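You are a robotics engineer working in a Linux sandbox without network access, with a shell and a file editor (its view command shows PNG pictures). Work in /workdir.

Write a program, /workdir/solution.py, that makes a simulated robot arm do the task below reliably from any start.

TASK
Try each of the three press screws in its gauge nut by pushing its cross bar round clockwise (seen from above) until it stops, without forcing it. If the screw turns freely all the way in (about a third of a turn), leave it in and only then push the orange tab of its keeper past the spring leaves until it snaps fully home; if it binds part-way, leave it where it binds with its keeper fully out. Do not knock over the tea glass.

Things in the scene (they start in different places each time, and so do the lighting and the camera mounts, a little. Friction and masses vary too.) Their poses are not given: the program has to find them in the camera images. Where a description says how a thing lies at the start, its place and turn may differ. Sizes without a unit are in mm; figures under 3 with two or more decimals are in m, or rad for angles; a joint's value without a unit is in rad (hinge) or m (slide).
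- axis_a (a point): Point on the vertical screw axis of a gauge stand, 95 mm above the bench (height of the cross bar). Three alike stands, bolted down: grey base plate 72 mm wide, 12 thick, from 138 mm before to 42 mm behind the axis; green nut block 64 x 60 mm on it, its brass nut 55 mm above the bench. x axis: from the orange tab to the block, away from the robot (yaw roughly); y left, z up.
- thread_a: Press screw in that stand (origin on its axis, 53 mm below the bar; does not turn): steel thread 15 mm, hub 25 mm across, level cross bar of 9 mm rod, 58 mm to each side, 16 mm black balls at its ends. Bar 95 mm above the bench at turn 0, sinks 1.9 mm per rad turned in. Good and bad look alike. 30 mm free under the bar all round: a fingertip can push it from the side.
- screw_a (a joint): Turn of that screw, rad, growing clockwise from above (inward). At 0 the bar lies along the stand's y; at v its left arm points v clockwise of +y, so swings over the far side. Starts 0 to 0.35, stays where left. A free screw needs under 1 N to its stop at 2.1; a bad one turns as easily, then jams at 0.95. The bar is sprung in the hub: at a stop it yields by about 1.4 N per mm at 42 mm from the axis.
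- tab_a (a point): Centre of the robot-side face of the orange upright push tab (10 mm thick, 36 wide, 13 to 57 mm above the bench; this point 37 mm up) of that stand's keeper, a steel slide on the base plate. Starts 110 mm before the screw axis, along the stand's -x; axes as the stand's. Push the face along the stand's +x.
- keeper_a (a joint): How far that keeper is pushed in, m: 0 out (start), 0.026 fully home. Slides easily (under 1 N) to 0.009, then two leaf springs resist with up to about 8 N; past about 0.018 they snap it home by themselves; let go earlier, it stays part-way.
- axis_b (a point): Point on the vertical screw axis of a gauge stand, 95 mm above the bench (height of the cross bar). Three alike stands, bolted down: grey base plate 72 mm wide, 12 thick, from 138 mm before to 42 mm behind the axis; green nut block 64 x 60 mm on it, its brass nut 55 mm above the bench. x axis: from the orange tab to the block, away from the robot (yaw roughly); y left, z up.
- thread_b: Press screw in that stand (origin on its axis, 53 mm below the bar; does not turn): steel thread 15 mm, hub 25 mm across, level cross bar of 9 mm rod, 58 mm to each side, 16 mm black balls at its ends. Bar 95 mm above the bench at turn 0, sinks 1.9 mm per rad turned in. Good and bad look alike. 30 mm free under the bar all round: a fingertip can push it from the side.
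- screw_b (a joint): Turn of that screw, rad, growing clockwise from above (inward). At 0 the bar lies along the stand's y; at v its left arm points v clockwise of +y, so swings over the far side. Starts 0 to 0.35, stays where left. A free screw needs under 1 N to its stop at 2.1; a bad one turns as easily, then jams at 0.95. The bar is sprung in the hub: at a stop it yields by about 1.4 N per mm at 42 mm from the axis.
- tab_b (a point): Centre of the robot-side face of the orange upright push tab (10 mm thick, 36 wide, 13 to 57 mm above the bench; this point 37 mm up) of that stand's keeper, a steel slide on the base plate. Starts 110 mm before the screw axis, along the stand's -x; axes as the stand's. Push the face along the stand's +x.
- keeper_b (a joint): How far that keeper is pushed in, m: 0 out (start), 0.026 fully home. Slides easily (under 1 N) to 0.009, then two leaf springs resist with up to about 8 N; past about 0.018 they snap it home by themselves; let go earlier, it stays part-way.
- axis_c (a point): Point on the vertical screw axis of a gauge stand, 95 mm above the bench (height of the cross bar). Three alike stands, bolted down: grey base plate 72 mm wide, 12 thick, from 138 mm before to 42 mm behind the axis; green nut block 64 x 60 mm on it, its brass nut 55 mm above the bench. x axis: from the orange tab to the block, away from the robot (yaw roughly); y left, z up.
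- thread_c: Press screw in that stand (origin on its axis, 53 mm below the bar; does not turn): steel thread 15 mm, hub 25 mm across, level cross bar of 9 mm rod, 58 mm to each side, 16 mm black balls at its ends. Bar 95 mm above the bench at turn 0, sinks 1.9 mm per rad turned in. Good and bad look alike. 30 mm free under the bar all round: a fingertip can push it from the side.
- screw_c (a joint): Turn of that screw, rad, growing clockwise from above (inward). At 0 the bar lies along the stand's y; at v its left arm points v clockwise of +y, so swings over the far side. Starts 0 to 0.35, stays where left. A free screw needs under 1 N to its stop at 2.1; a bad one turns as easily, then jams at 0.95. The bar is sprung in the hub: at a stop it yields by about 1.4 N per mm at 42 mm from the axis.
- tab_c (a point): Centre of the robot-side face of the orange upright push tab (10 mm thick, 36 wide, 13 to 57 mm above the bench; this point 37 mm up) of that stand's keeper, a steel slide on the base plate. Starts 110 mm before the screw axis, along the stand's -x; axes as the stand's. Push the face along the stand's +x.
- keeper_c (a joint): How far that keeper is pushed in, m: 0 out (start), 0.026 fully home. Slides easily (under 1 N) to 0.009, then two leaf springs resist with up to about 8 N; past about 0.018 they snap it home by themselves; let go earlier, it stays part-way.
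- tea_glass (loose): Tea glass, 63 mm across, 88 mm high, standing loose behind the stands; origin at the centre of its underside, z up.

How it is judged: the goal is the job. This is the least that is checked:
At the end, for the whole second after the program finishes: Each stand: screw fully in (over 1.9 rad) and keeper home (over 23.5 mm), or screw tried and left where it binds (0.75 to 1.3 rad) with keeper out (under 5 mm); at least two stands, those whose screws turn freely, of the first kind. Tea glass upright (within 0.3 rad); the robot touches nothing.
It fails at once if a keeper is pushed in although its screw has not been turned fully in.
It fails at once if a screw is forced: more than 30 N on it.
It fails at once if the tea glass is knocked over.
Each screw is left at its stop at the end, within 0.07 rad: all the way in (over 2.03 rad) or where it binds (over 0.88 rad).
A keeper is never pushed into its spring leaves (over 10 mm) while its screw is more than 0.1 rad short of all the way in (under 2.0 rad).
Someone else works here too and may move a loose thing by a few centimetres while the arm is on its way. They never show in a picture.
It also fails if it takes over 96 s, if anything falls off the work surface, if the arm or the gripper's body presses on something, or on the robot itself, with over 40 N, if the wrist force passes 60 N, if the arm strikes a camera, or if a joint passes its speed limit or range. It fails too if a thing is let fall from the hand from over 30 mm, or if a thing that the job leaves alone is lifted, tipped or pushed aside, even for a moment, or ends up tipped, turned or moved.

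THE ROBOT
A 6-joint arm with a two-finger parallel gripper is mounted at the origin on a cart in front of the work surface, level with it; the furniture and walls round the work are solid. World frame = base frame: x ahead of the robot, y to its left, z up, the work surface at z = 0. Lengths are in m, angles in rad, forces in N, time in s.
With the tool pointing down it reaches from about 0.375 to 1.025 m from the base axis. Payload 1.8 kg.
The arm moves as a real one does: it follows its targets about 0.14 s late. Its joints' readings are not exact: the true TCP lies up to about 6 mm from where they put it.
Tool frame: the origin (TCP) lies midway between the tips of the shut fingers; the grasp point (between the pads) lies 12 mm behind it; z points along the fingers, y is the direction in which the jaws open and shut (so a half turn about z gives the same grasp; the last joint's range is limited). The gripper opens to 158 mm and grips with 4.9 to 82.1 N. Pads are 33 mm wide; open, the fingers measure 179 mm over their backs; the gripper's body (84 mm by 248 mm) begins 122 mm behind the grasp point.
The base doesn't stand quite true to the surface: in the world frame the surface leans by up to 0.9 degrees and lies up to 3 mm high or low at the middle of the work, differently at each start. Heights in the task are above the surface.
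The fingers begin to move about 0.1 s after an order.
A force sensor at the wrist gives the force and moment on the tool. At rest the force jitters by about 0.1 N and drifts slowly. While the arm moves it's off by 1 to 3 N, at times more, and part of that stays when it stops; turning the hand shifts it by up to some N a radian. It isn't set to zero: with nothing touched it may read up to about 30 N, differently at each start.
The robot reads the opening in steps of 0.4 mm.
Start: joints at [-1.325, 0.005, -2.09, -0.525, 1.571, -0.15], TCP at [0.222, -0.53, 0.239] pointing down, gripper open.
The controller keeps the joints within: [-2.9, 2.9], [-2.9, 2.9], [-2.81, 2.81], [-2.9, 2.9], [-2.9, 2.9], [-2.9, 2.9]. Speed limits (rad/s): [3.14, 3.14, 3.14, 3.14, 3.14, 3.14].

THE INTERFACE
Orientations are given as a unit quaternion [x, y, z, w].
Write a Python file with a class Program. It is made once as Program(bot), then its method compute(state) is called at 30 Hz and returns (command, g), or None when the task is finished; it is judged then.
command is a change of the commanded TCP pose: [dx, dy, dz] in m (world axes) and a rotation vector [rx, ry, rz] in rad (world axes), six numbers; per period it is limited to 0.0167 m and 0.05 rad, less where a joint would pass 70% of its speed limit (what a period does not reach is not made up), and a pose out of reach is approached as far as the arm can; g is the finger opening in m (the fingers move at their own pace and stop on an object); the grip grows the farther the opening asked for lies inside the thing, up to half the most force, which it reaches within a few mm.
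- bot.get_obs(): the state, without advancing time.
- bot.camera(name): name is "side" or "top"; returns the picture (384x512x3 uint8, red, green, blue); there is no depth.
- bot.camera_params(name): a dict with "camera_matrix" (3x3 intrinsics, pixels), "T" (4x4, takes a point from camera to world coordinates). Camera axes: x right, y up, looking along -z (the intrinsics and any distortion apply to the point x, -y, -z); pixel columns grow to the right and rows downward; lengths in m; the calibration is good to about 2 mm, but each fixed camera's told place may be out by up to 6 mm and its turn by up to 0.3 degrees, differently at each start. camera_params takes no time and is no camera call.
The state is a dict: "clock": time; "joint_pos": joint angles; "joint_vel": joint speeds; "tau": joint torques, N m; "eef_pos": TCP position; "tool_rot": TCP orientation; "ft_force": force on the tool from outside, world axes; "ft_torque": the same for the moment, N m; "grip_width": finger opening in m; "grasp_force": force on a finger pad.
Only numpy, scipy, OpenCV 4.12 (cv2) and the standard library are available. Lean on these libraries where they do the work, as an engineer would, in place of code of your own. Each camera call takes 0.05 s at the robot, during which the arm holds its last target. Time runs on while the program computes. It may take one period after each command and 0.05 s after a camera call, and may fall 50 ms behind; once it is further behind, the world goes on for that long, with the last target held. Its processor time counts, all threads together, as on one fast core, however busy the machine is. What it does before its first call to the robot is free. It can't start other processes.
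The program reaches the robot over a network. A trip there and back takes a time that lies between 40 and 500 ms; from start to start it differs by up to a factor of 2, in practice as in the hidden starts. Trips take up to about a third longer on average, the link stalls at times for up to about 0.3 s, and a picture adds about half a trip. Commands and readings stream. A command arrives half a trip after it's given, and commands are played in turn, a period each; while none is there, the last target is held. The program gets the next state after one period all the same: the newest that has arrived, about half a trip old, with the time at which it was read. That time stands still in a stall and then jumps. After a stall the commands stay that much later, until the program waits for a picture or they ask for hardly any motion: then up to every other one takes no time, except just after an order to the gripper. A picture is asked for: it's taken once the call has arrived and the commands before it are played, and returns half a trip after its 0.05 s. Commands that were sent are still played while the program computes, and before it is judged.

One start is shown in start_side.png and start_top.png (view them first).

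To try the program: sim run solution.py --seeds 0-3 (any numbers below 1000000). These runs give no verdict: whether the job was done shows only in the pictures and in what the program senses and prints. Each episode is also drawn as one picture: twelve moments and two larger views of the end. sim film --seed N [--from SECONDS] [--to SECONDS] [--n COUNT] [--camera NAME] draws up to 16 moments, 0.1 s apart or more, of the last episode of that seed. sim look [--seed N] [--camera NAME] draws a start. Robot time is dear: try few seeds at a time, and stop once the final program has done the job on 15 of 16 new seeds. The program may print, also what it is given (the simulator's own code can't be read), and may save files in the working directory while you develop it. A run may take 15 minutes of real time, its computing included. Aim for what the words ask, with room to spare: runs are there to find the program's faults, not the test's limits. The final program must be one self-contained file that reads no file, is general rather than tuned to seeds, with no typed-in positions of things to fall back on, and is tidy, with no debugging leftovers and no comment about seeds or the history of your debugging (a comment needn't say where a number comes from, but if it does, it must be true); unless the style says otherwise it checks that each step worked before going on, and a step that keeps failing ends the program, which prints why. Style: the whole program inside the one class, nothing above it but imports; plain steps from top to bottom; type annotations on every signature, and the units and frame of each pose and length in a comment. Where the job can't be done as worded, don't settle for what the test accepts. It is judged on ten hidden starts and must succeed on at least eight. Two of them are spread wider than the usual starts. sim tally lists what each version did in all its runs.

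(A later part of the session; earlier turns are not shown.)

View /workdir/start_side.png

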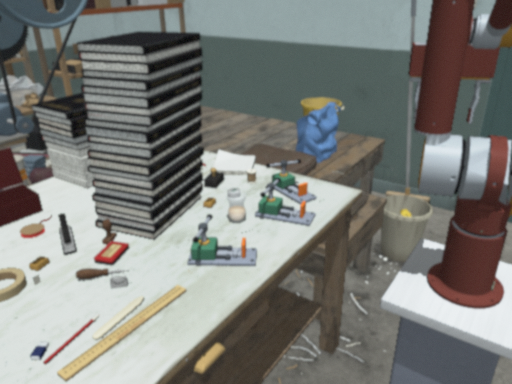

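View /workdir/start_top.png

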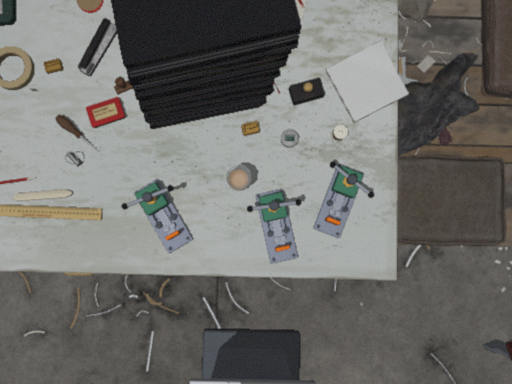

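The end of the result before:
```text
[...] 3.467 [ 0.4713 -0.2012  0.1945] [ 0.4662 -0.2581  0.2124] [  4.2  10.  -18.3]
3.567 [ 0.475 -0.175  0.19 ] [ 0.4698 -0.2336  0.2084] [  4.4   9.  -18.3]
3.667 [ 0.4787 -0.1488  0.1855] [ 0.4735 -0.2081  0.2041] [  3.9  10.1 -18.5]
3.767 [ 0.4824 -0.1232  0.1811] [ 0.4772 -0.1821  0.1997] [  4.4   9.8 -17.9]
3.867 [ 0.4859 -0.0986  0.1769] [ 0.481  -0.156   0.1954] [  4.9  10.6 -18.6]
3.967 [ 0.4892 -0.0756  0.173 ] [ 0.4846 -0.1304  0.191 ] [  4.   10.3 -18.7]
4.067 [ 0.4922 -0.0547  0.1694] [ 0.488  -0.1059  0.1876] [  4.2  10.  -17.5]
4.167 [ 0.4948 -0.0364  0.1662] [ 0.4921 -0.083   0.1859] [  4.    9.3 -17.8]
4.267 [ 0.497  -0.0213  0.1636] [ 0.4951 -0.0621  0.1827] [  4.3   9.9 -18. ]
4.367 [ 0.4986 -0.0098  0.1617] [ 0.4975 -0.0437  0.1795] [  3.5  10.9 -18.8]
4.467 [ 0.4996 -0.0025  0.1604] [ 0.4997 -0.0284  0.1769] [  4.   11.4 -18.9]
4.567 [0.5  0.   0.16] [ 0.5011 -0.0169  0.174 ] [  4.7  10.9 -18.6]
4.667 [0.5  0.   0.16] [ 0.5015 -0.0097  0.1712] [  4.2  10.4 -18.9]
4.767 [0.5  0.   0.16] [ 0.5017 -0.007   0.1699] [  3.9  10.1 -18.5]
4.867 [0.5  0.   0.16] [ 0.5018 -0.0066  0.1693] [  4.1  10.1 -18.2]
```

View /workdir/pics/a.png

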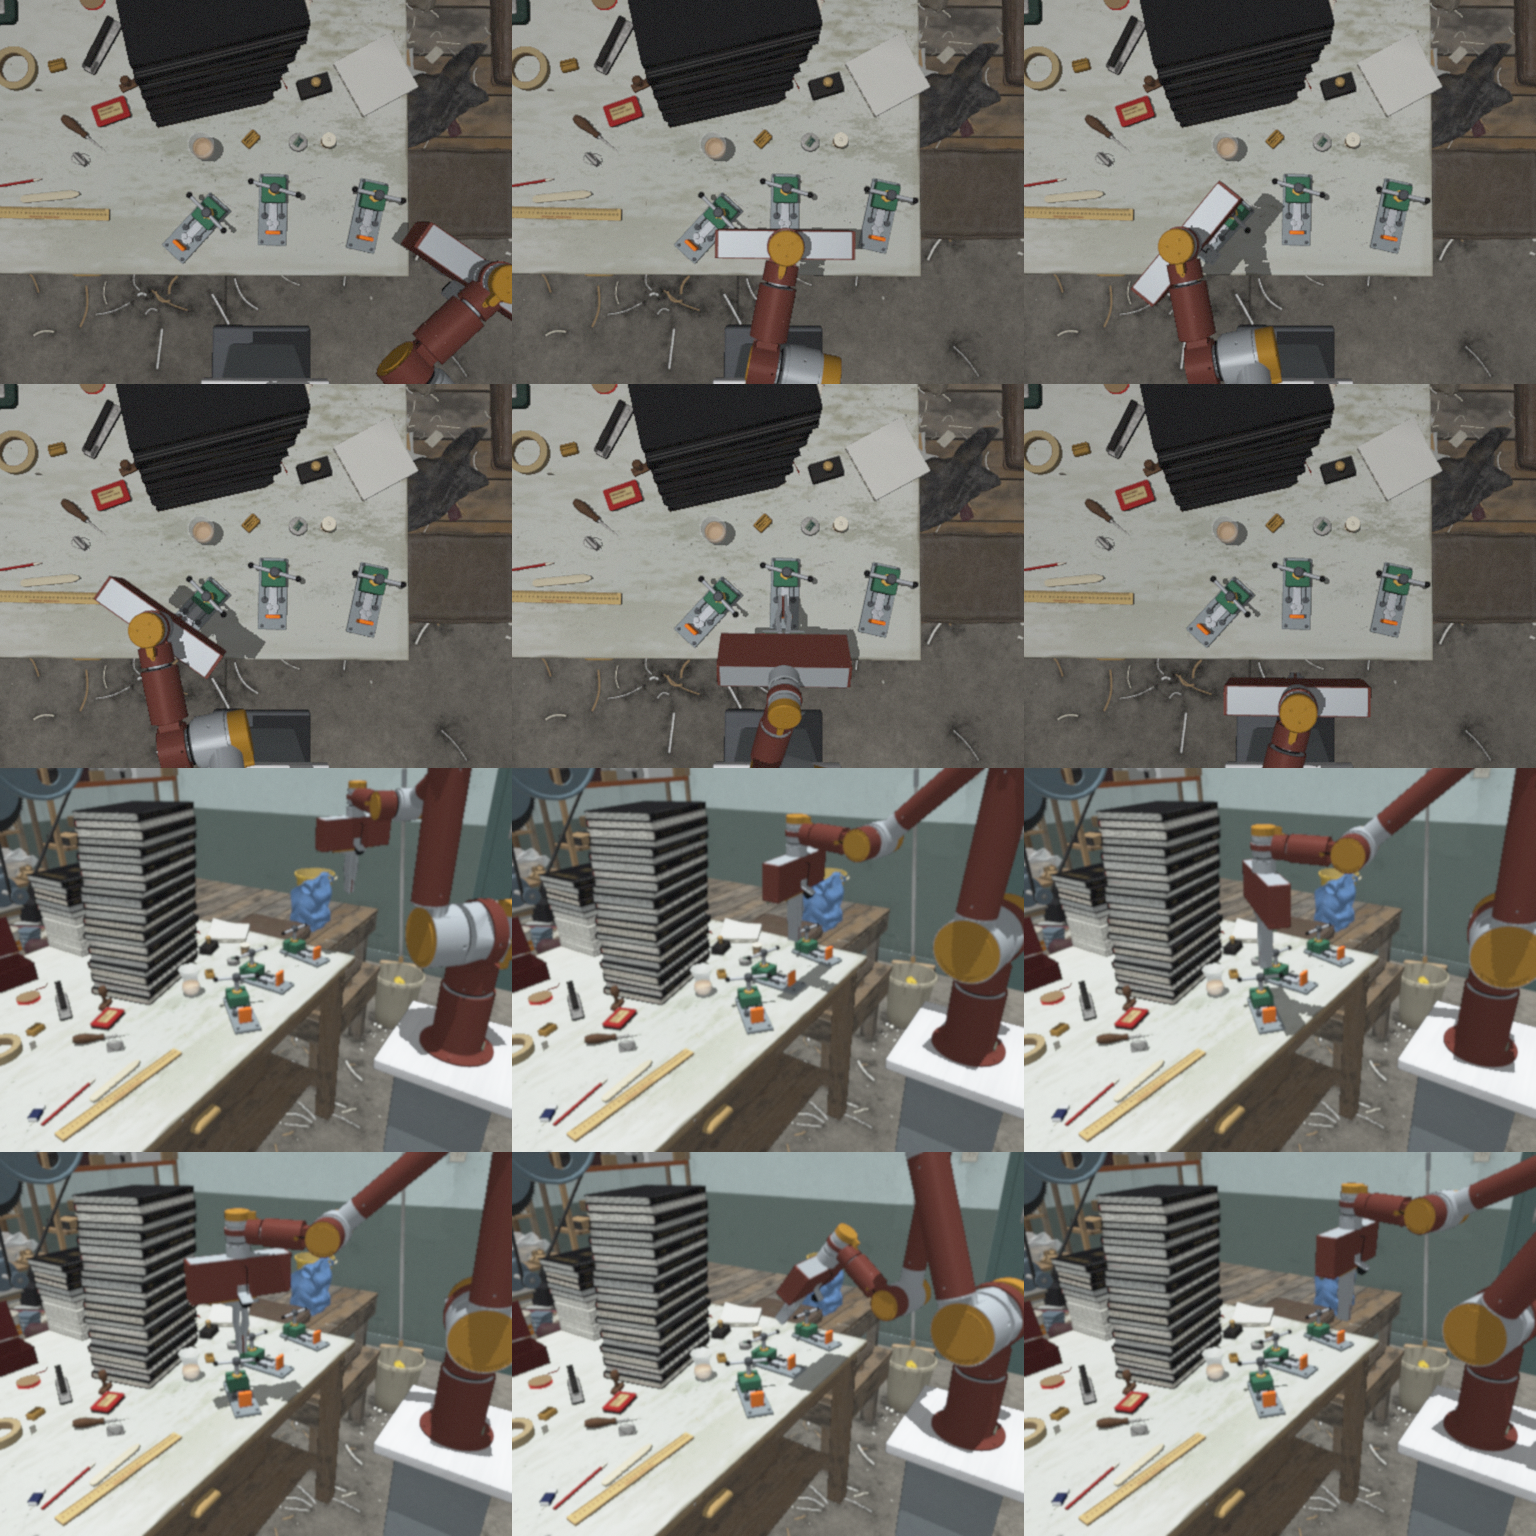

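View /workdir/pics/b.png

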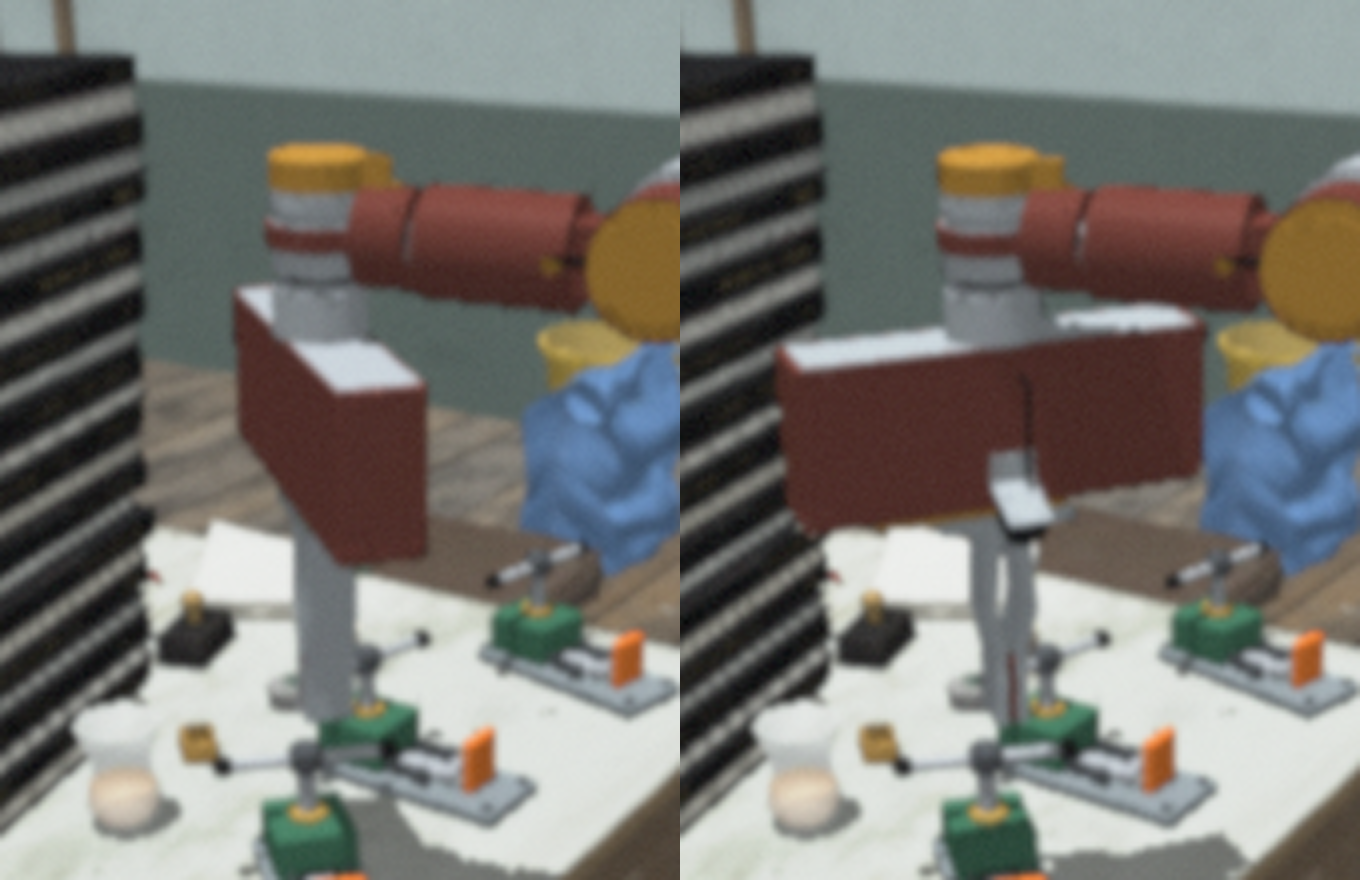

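```bash
cd /workdir; cat > v3.py <<'E'
import pickle,glob,cv2,numpy as np
D=[pickle.load(open(f,'rb')) for f in sorted(glob.glob('data/*.pk'))]
def back(p,uv,z):
    K,T=p['camera_matrix'],p['T']; d=T[:3,:3]@(np.linalg.solve(K,[*uv,1])*[1,-1,-1]); return (T[:3,3]+d*(z-T[2,3])/d[2])
def rect(im,p,c,z,half=.09,res=.0006):
    K,T=p['camera_matrix'],p['T']; g=np.arange(-half,half,res); X,Y=np.meshgrid(c[0]-g,c[1]-g,indexing='ij')
    q=(np.stack([X,Y,X*0+z],-1)-T[:3,3])@T[:3,:3]*[1,-1,-1]@K.T
    return cv2.remap(im,(q[...,0]/q[...,2]).astype('f4'),(q[...,1]/q[...,2]).astype('f4'),cv2.INTER_CUBIC)
out=[];ms=[]
for d in D:
    im=d['top']; hsv=cv2.cvtColor(cv2.GaussianBlur(im,(0,0),.7),cv2.COLOR_RGB2HSV)
    g=cv2.inRange(hsv,(55,80,35),(90,255,255)); o=cv2.inRange(hsv,(5,160,70),(17,255,255))
    ms.append(np.dstack([o*0,g,o])[100:300,60:440]//2+im[100:300,60:440,::-1]//3)
    n,l,st,ce=cv2.connectedComponentsWithStats(cv2.morphologyEx(g,cv2.MORPH_CLOSE,np.ones((9,9))))
    for i in range(1,n):
        if st[i,4]>300 and ce[i,1]>100:
            c=back(d['top_p'],ce[i],.04); out.append(rect(im,d['top_p'],c,.095,res=.0009)[:,:,::-1]); print(c[:2].round(3),st[i,4],end=' ')
    print()
out=out[:42]
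cv2.imwrite('pics/a.png',np.vstack([np.hstack(out[i:i+7]) for i in range(0,42,7)]))
cv2.imwrite('pics/b.png',np.vstack([np.hstack(ms[i:i+3]) for i in range(0,12,3)]))
d=D[0]
for uv in[(145,118),(265,92)]: print(back(d['top_p'],uv,0))
E
python3 v3.py
```

View /workdir/pics/a.png

View /workdir/pics/b.png

```text
[0.637 0.32 ] 478 [ 0.596 -0.047] 469 [ 0.586 -0.259] 462 
[ 0.627 -0.019] 463 [ 0.61  -0.261] 446 [0.568 0.142] 426 
[ 0.642 -0.267] 406 [0.595 0.288] 397 [0.582 0.132] 433 
[0.646 0.038] 432 [0.625 0.269] 419 [ 0.57  -0.297] 434 
[ 0.607 -0.17 ] 490 [0.585 0.268] 484 [ 0.555 -0.029] 476 
[0.669 0.194] 428 [ 0.671 -0.018] 447 [ 0.636 -0.208] 453 
[ 0.629 -0.303] 319 [0.576 0.116] 326 
[ 0.696 -0.183] 458 [ 0.631 -0.056] 463 [0.56  0.144] 429 
[0.661 0.107] 437 [ 0.596 -0.17 ] 452 [ 0.578 -0.039] 459 
[0.693 0.175] 443 [0.604 0.047] 448 [ 0.57  -0.227] 428 
[ 0.672 -0.218] 419 [0.624 0.203] 331 [ 0.606 -0.045] 342 
[ 0.652 -0.06 ] 412 [ 0.559 -0.263] 435 [0.55  0.279] 424 
[ 0.658 -0.185] 436 [0.6   0.256] 421 [0.587 0.016] 541 
[ 0.649 -0.073] 367 [0.632 0.206] 392 [ 0.572 -0.223] 408 
Traceback (most recent call last):
  File "/workdir/v3.py", line 20, in <module>
    cv2.imwrite('pics/a.png',np.vstack([np.hstack(out[i:i+7]) for i in range(0,42,7)]))
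                             ~~~~~~~~~^^^^^^^^^^^^^^^^^^^^^^^^^^^^^^^^^^^^^^^^^^^^^^^^
ValueError: all the input array dimensions except for the concatenation axis must match exactly, but along dimension 1, the array at index 0 has size 1400 and the array at index 5 has size 1200
```

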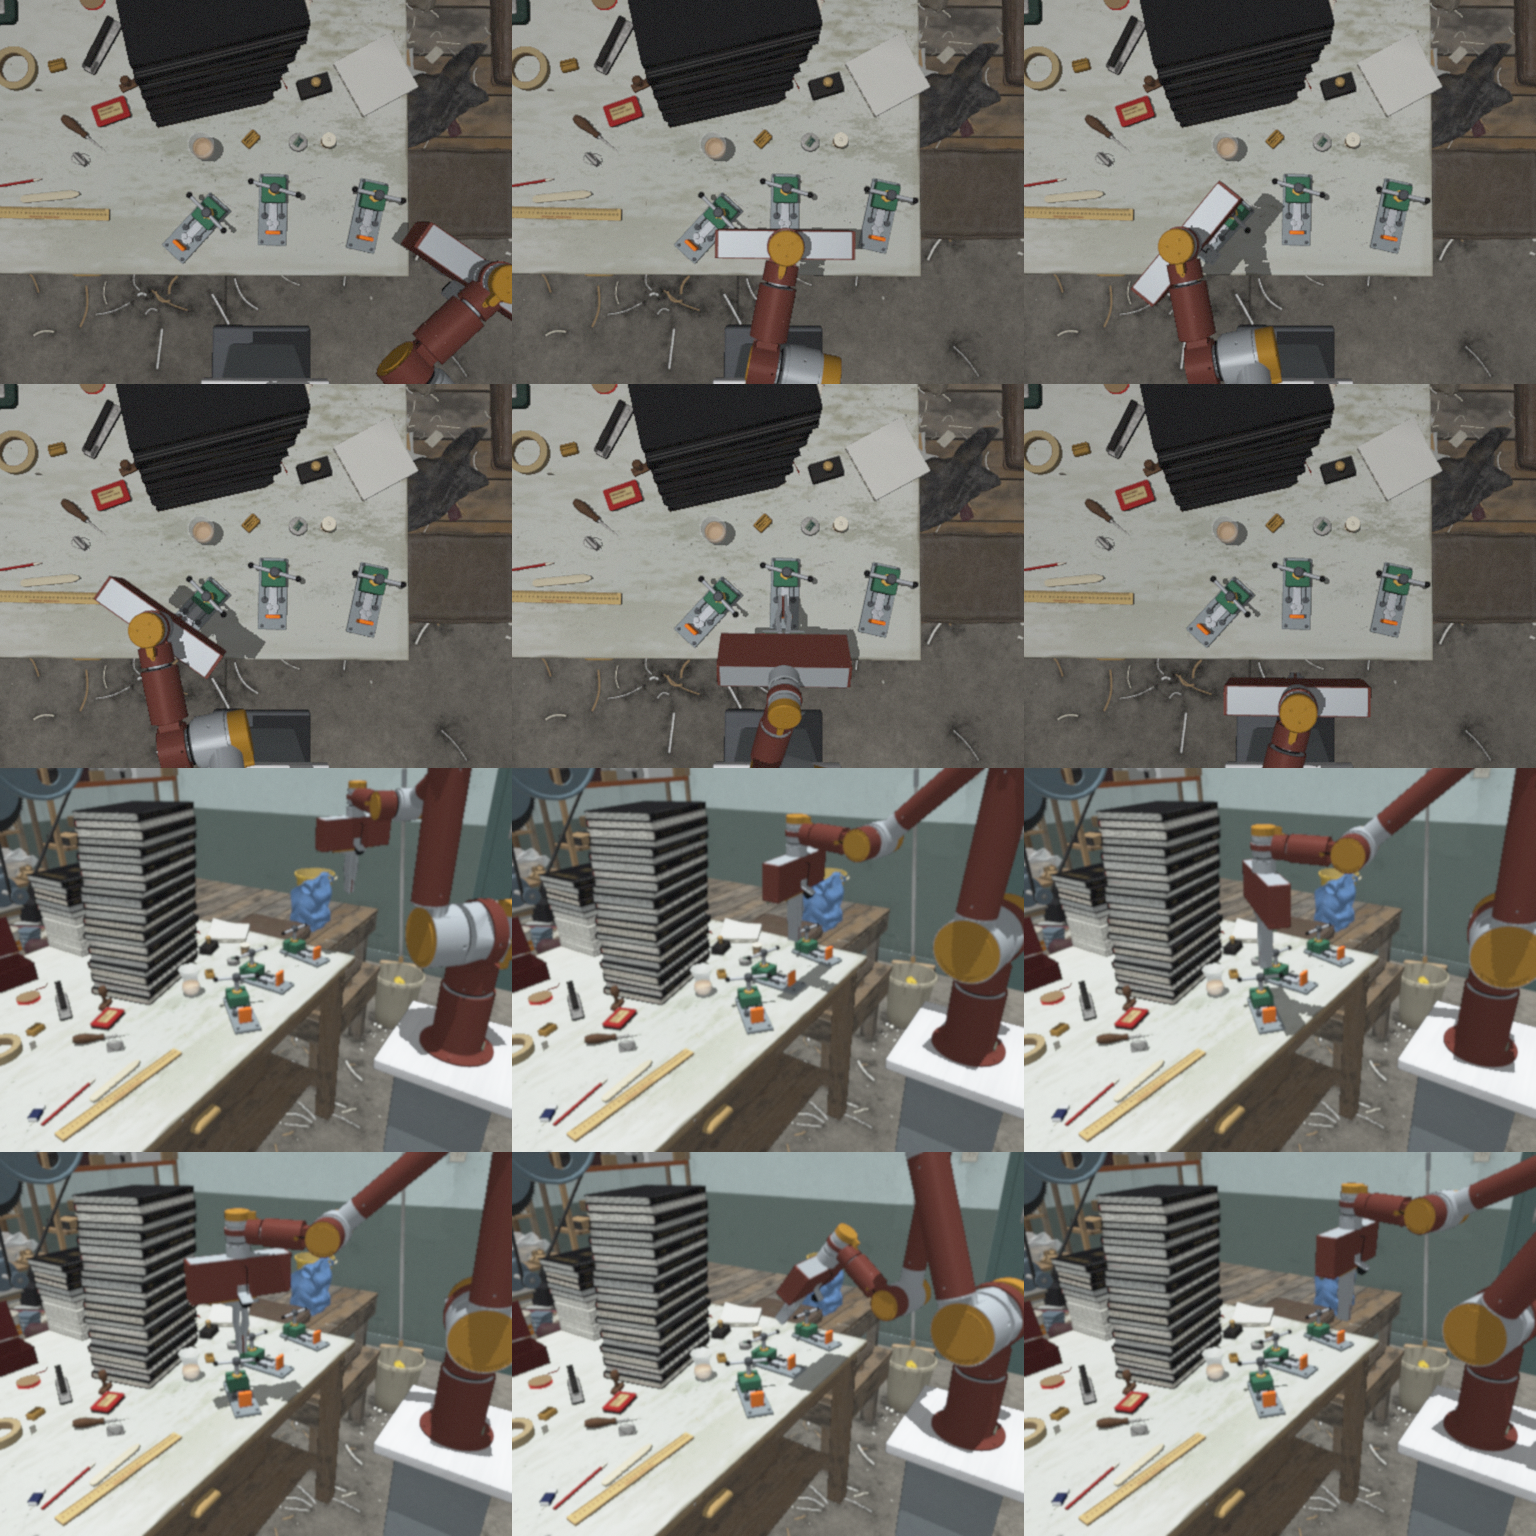

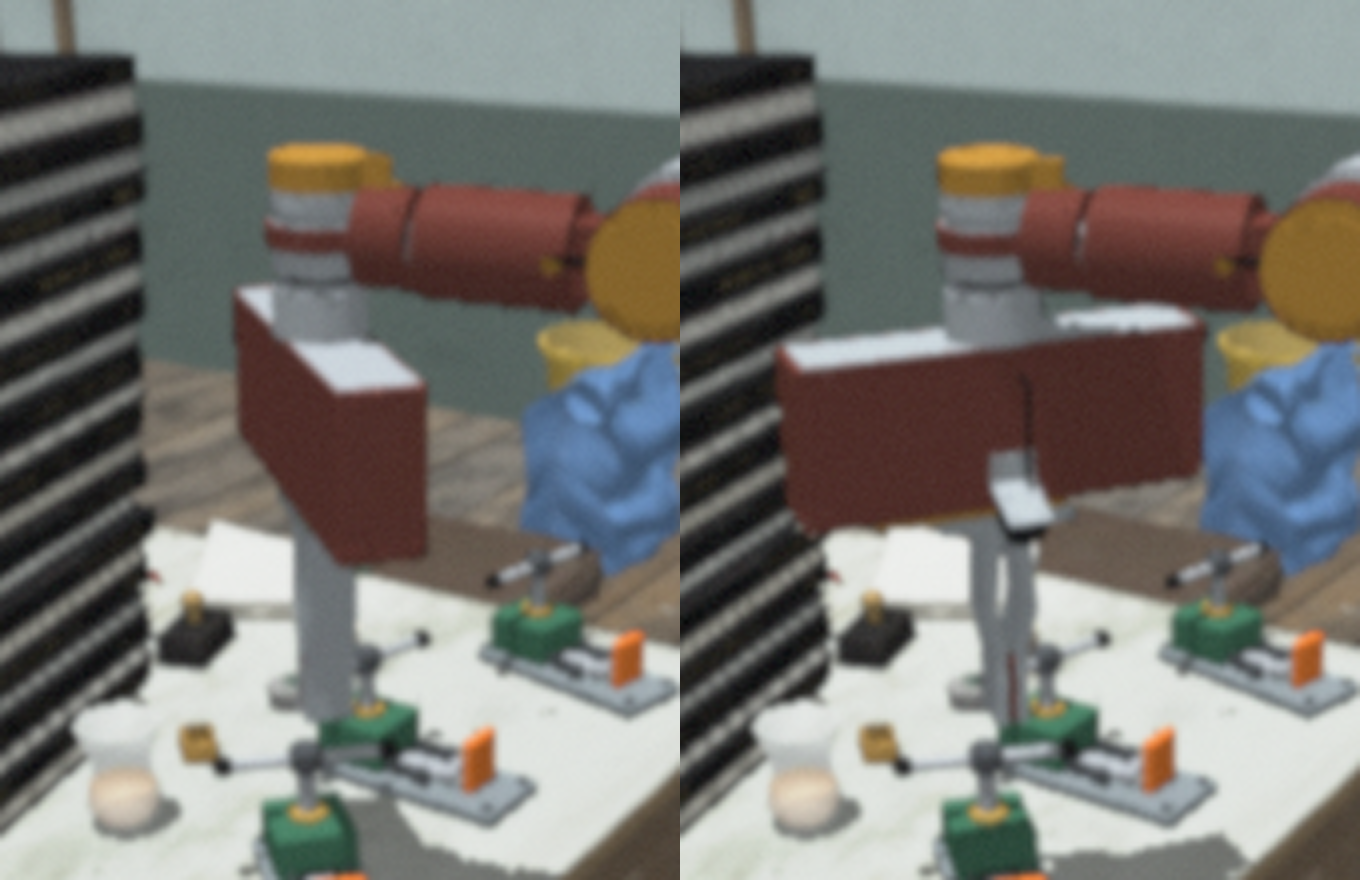

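```bash
cd /workdir; sed -i 's/(55,80,35)/(55,55,35)/; s/(5,160,70)/(4,120,70)/' v3.py; python3 v3.py
```

View /workdir/pics/a.png

View /workdir/pics/b.png

```text
[0.638 0.32 ] 556 [ 0.597 -0.047] 612 [ 0.586 -0.26 ] 555 
[ 0.627 -0.018] 531 [ 0.611 -0.262] 525 [0.569 0.143] 489 
[ 0.642 -0.268] 470 [0.594 0.289] 485 [0.583 0.133] 503 
[0.647 0.038] 585 [0.625 0.27 ] 609 [ 0.569 -0.298] 493 
[ 0.607 -0.169] 553 [0.585 0.268] 549 [ 0.555 -0.028] 617 
[ 0.672 -0.018] 527 [0.669 0.194] 500 [ 0.637 -0.209] 515 
[0.672 0.03 ] 447 [ 0.628 -0.304] 451 [0.575 0.117] 484 
[ 0.697 -0.183] 525 [ 0.631 -0.056] 539 [0.559 0.144] 526 
[0.661 0.107] 601 [ 0.596 -0.171] 529 [ 0.579 -0.039] 526 
[0.694 0.176] 533 [0.604 0.047] 501 [ 0.57  -0.228] 517 
[ 0.673 -0.218] 500 [0.626 0.204] 466 [ 0.606 -0.044] 471 
[ 0.653 -0.061] 499 [ 0.56  -0.263] 538 [0.549 0.279] 503 
[ 0.658 -0.185] 622 [0.6   0.257] 601 [0.587 0.017] 584 
[ 0.65  -0.073] 473 [0.632 0.207] 513 [ 0.572 -0.222] 522 
[0.78053525 0.28400536 0.        ]
[ 0.84110621 -0.0206181   0.        ]
```

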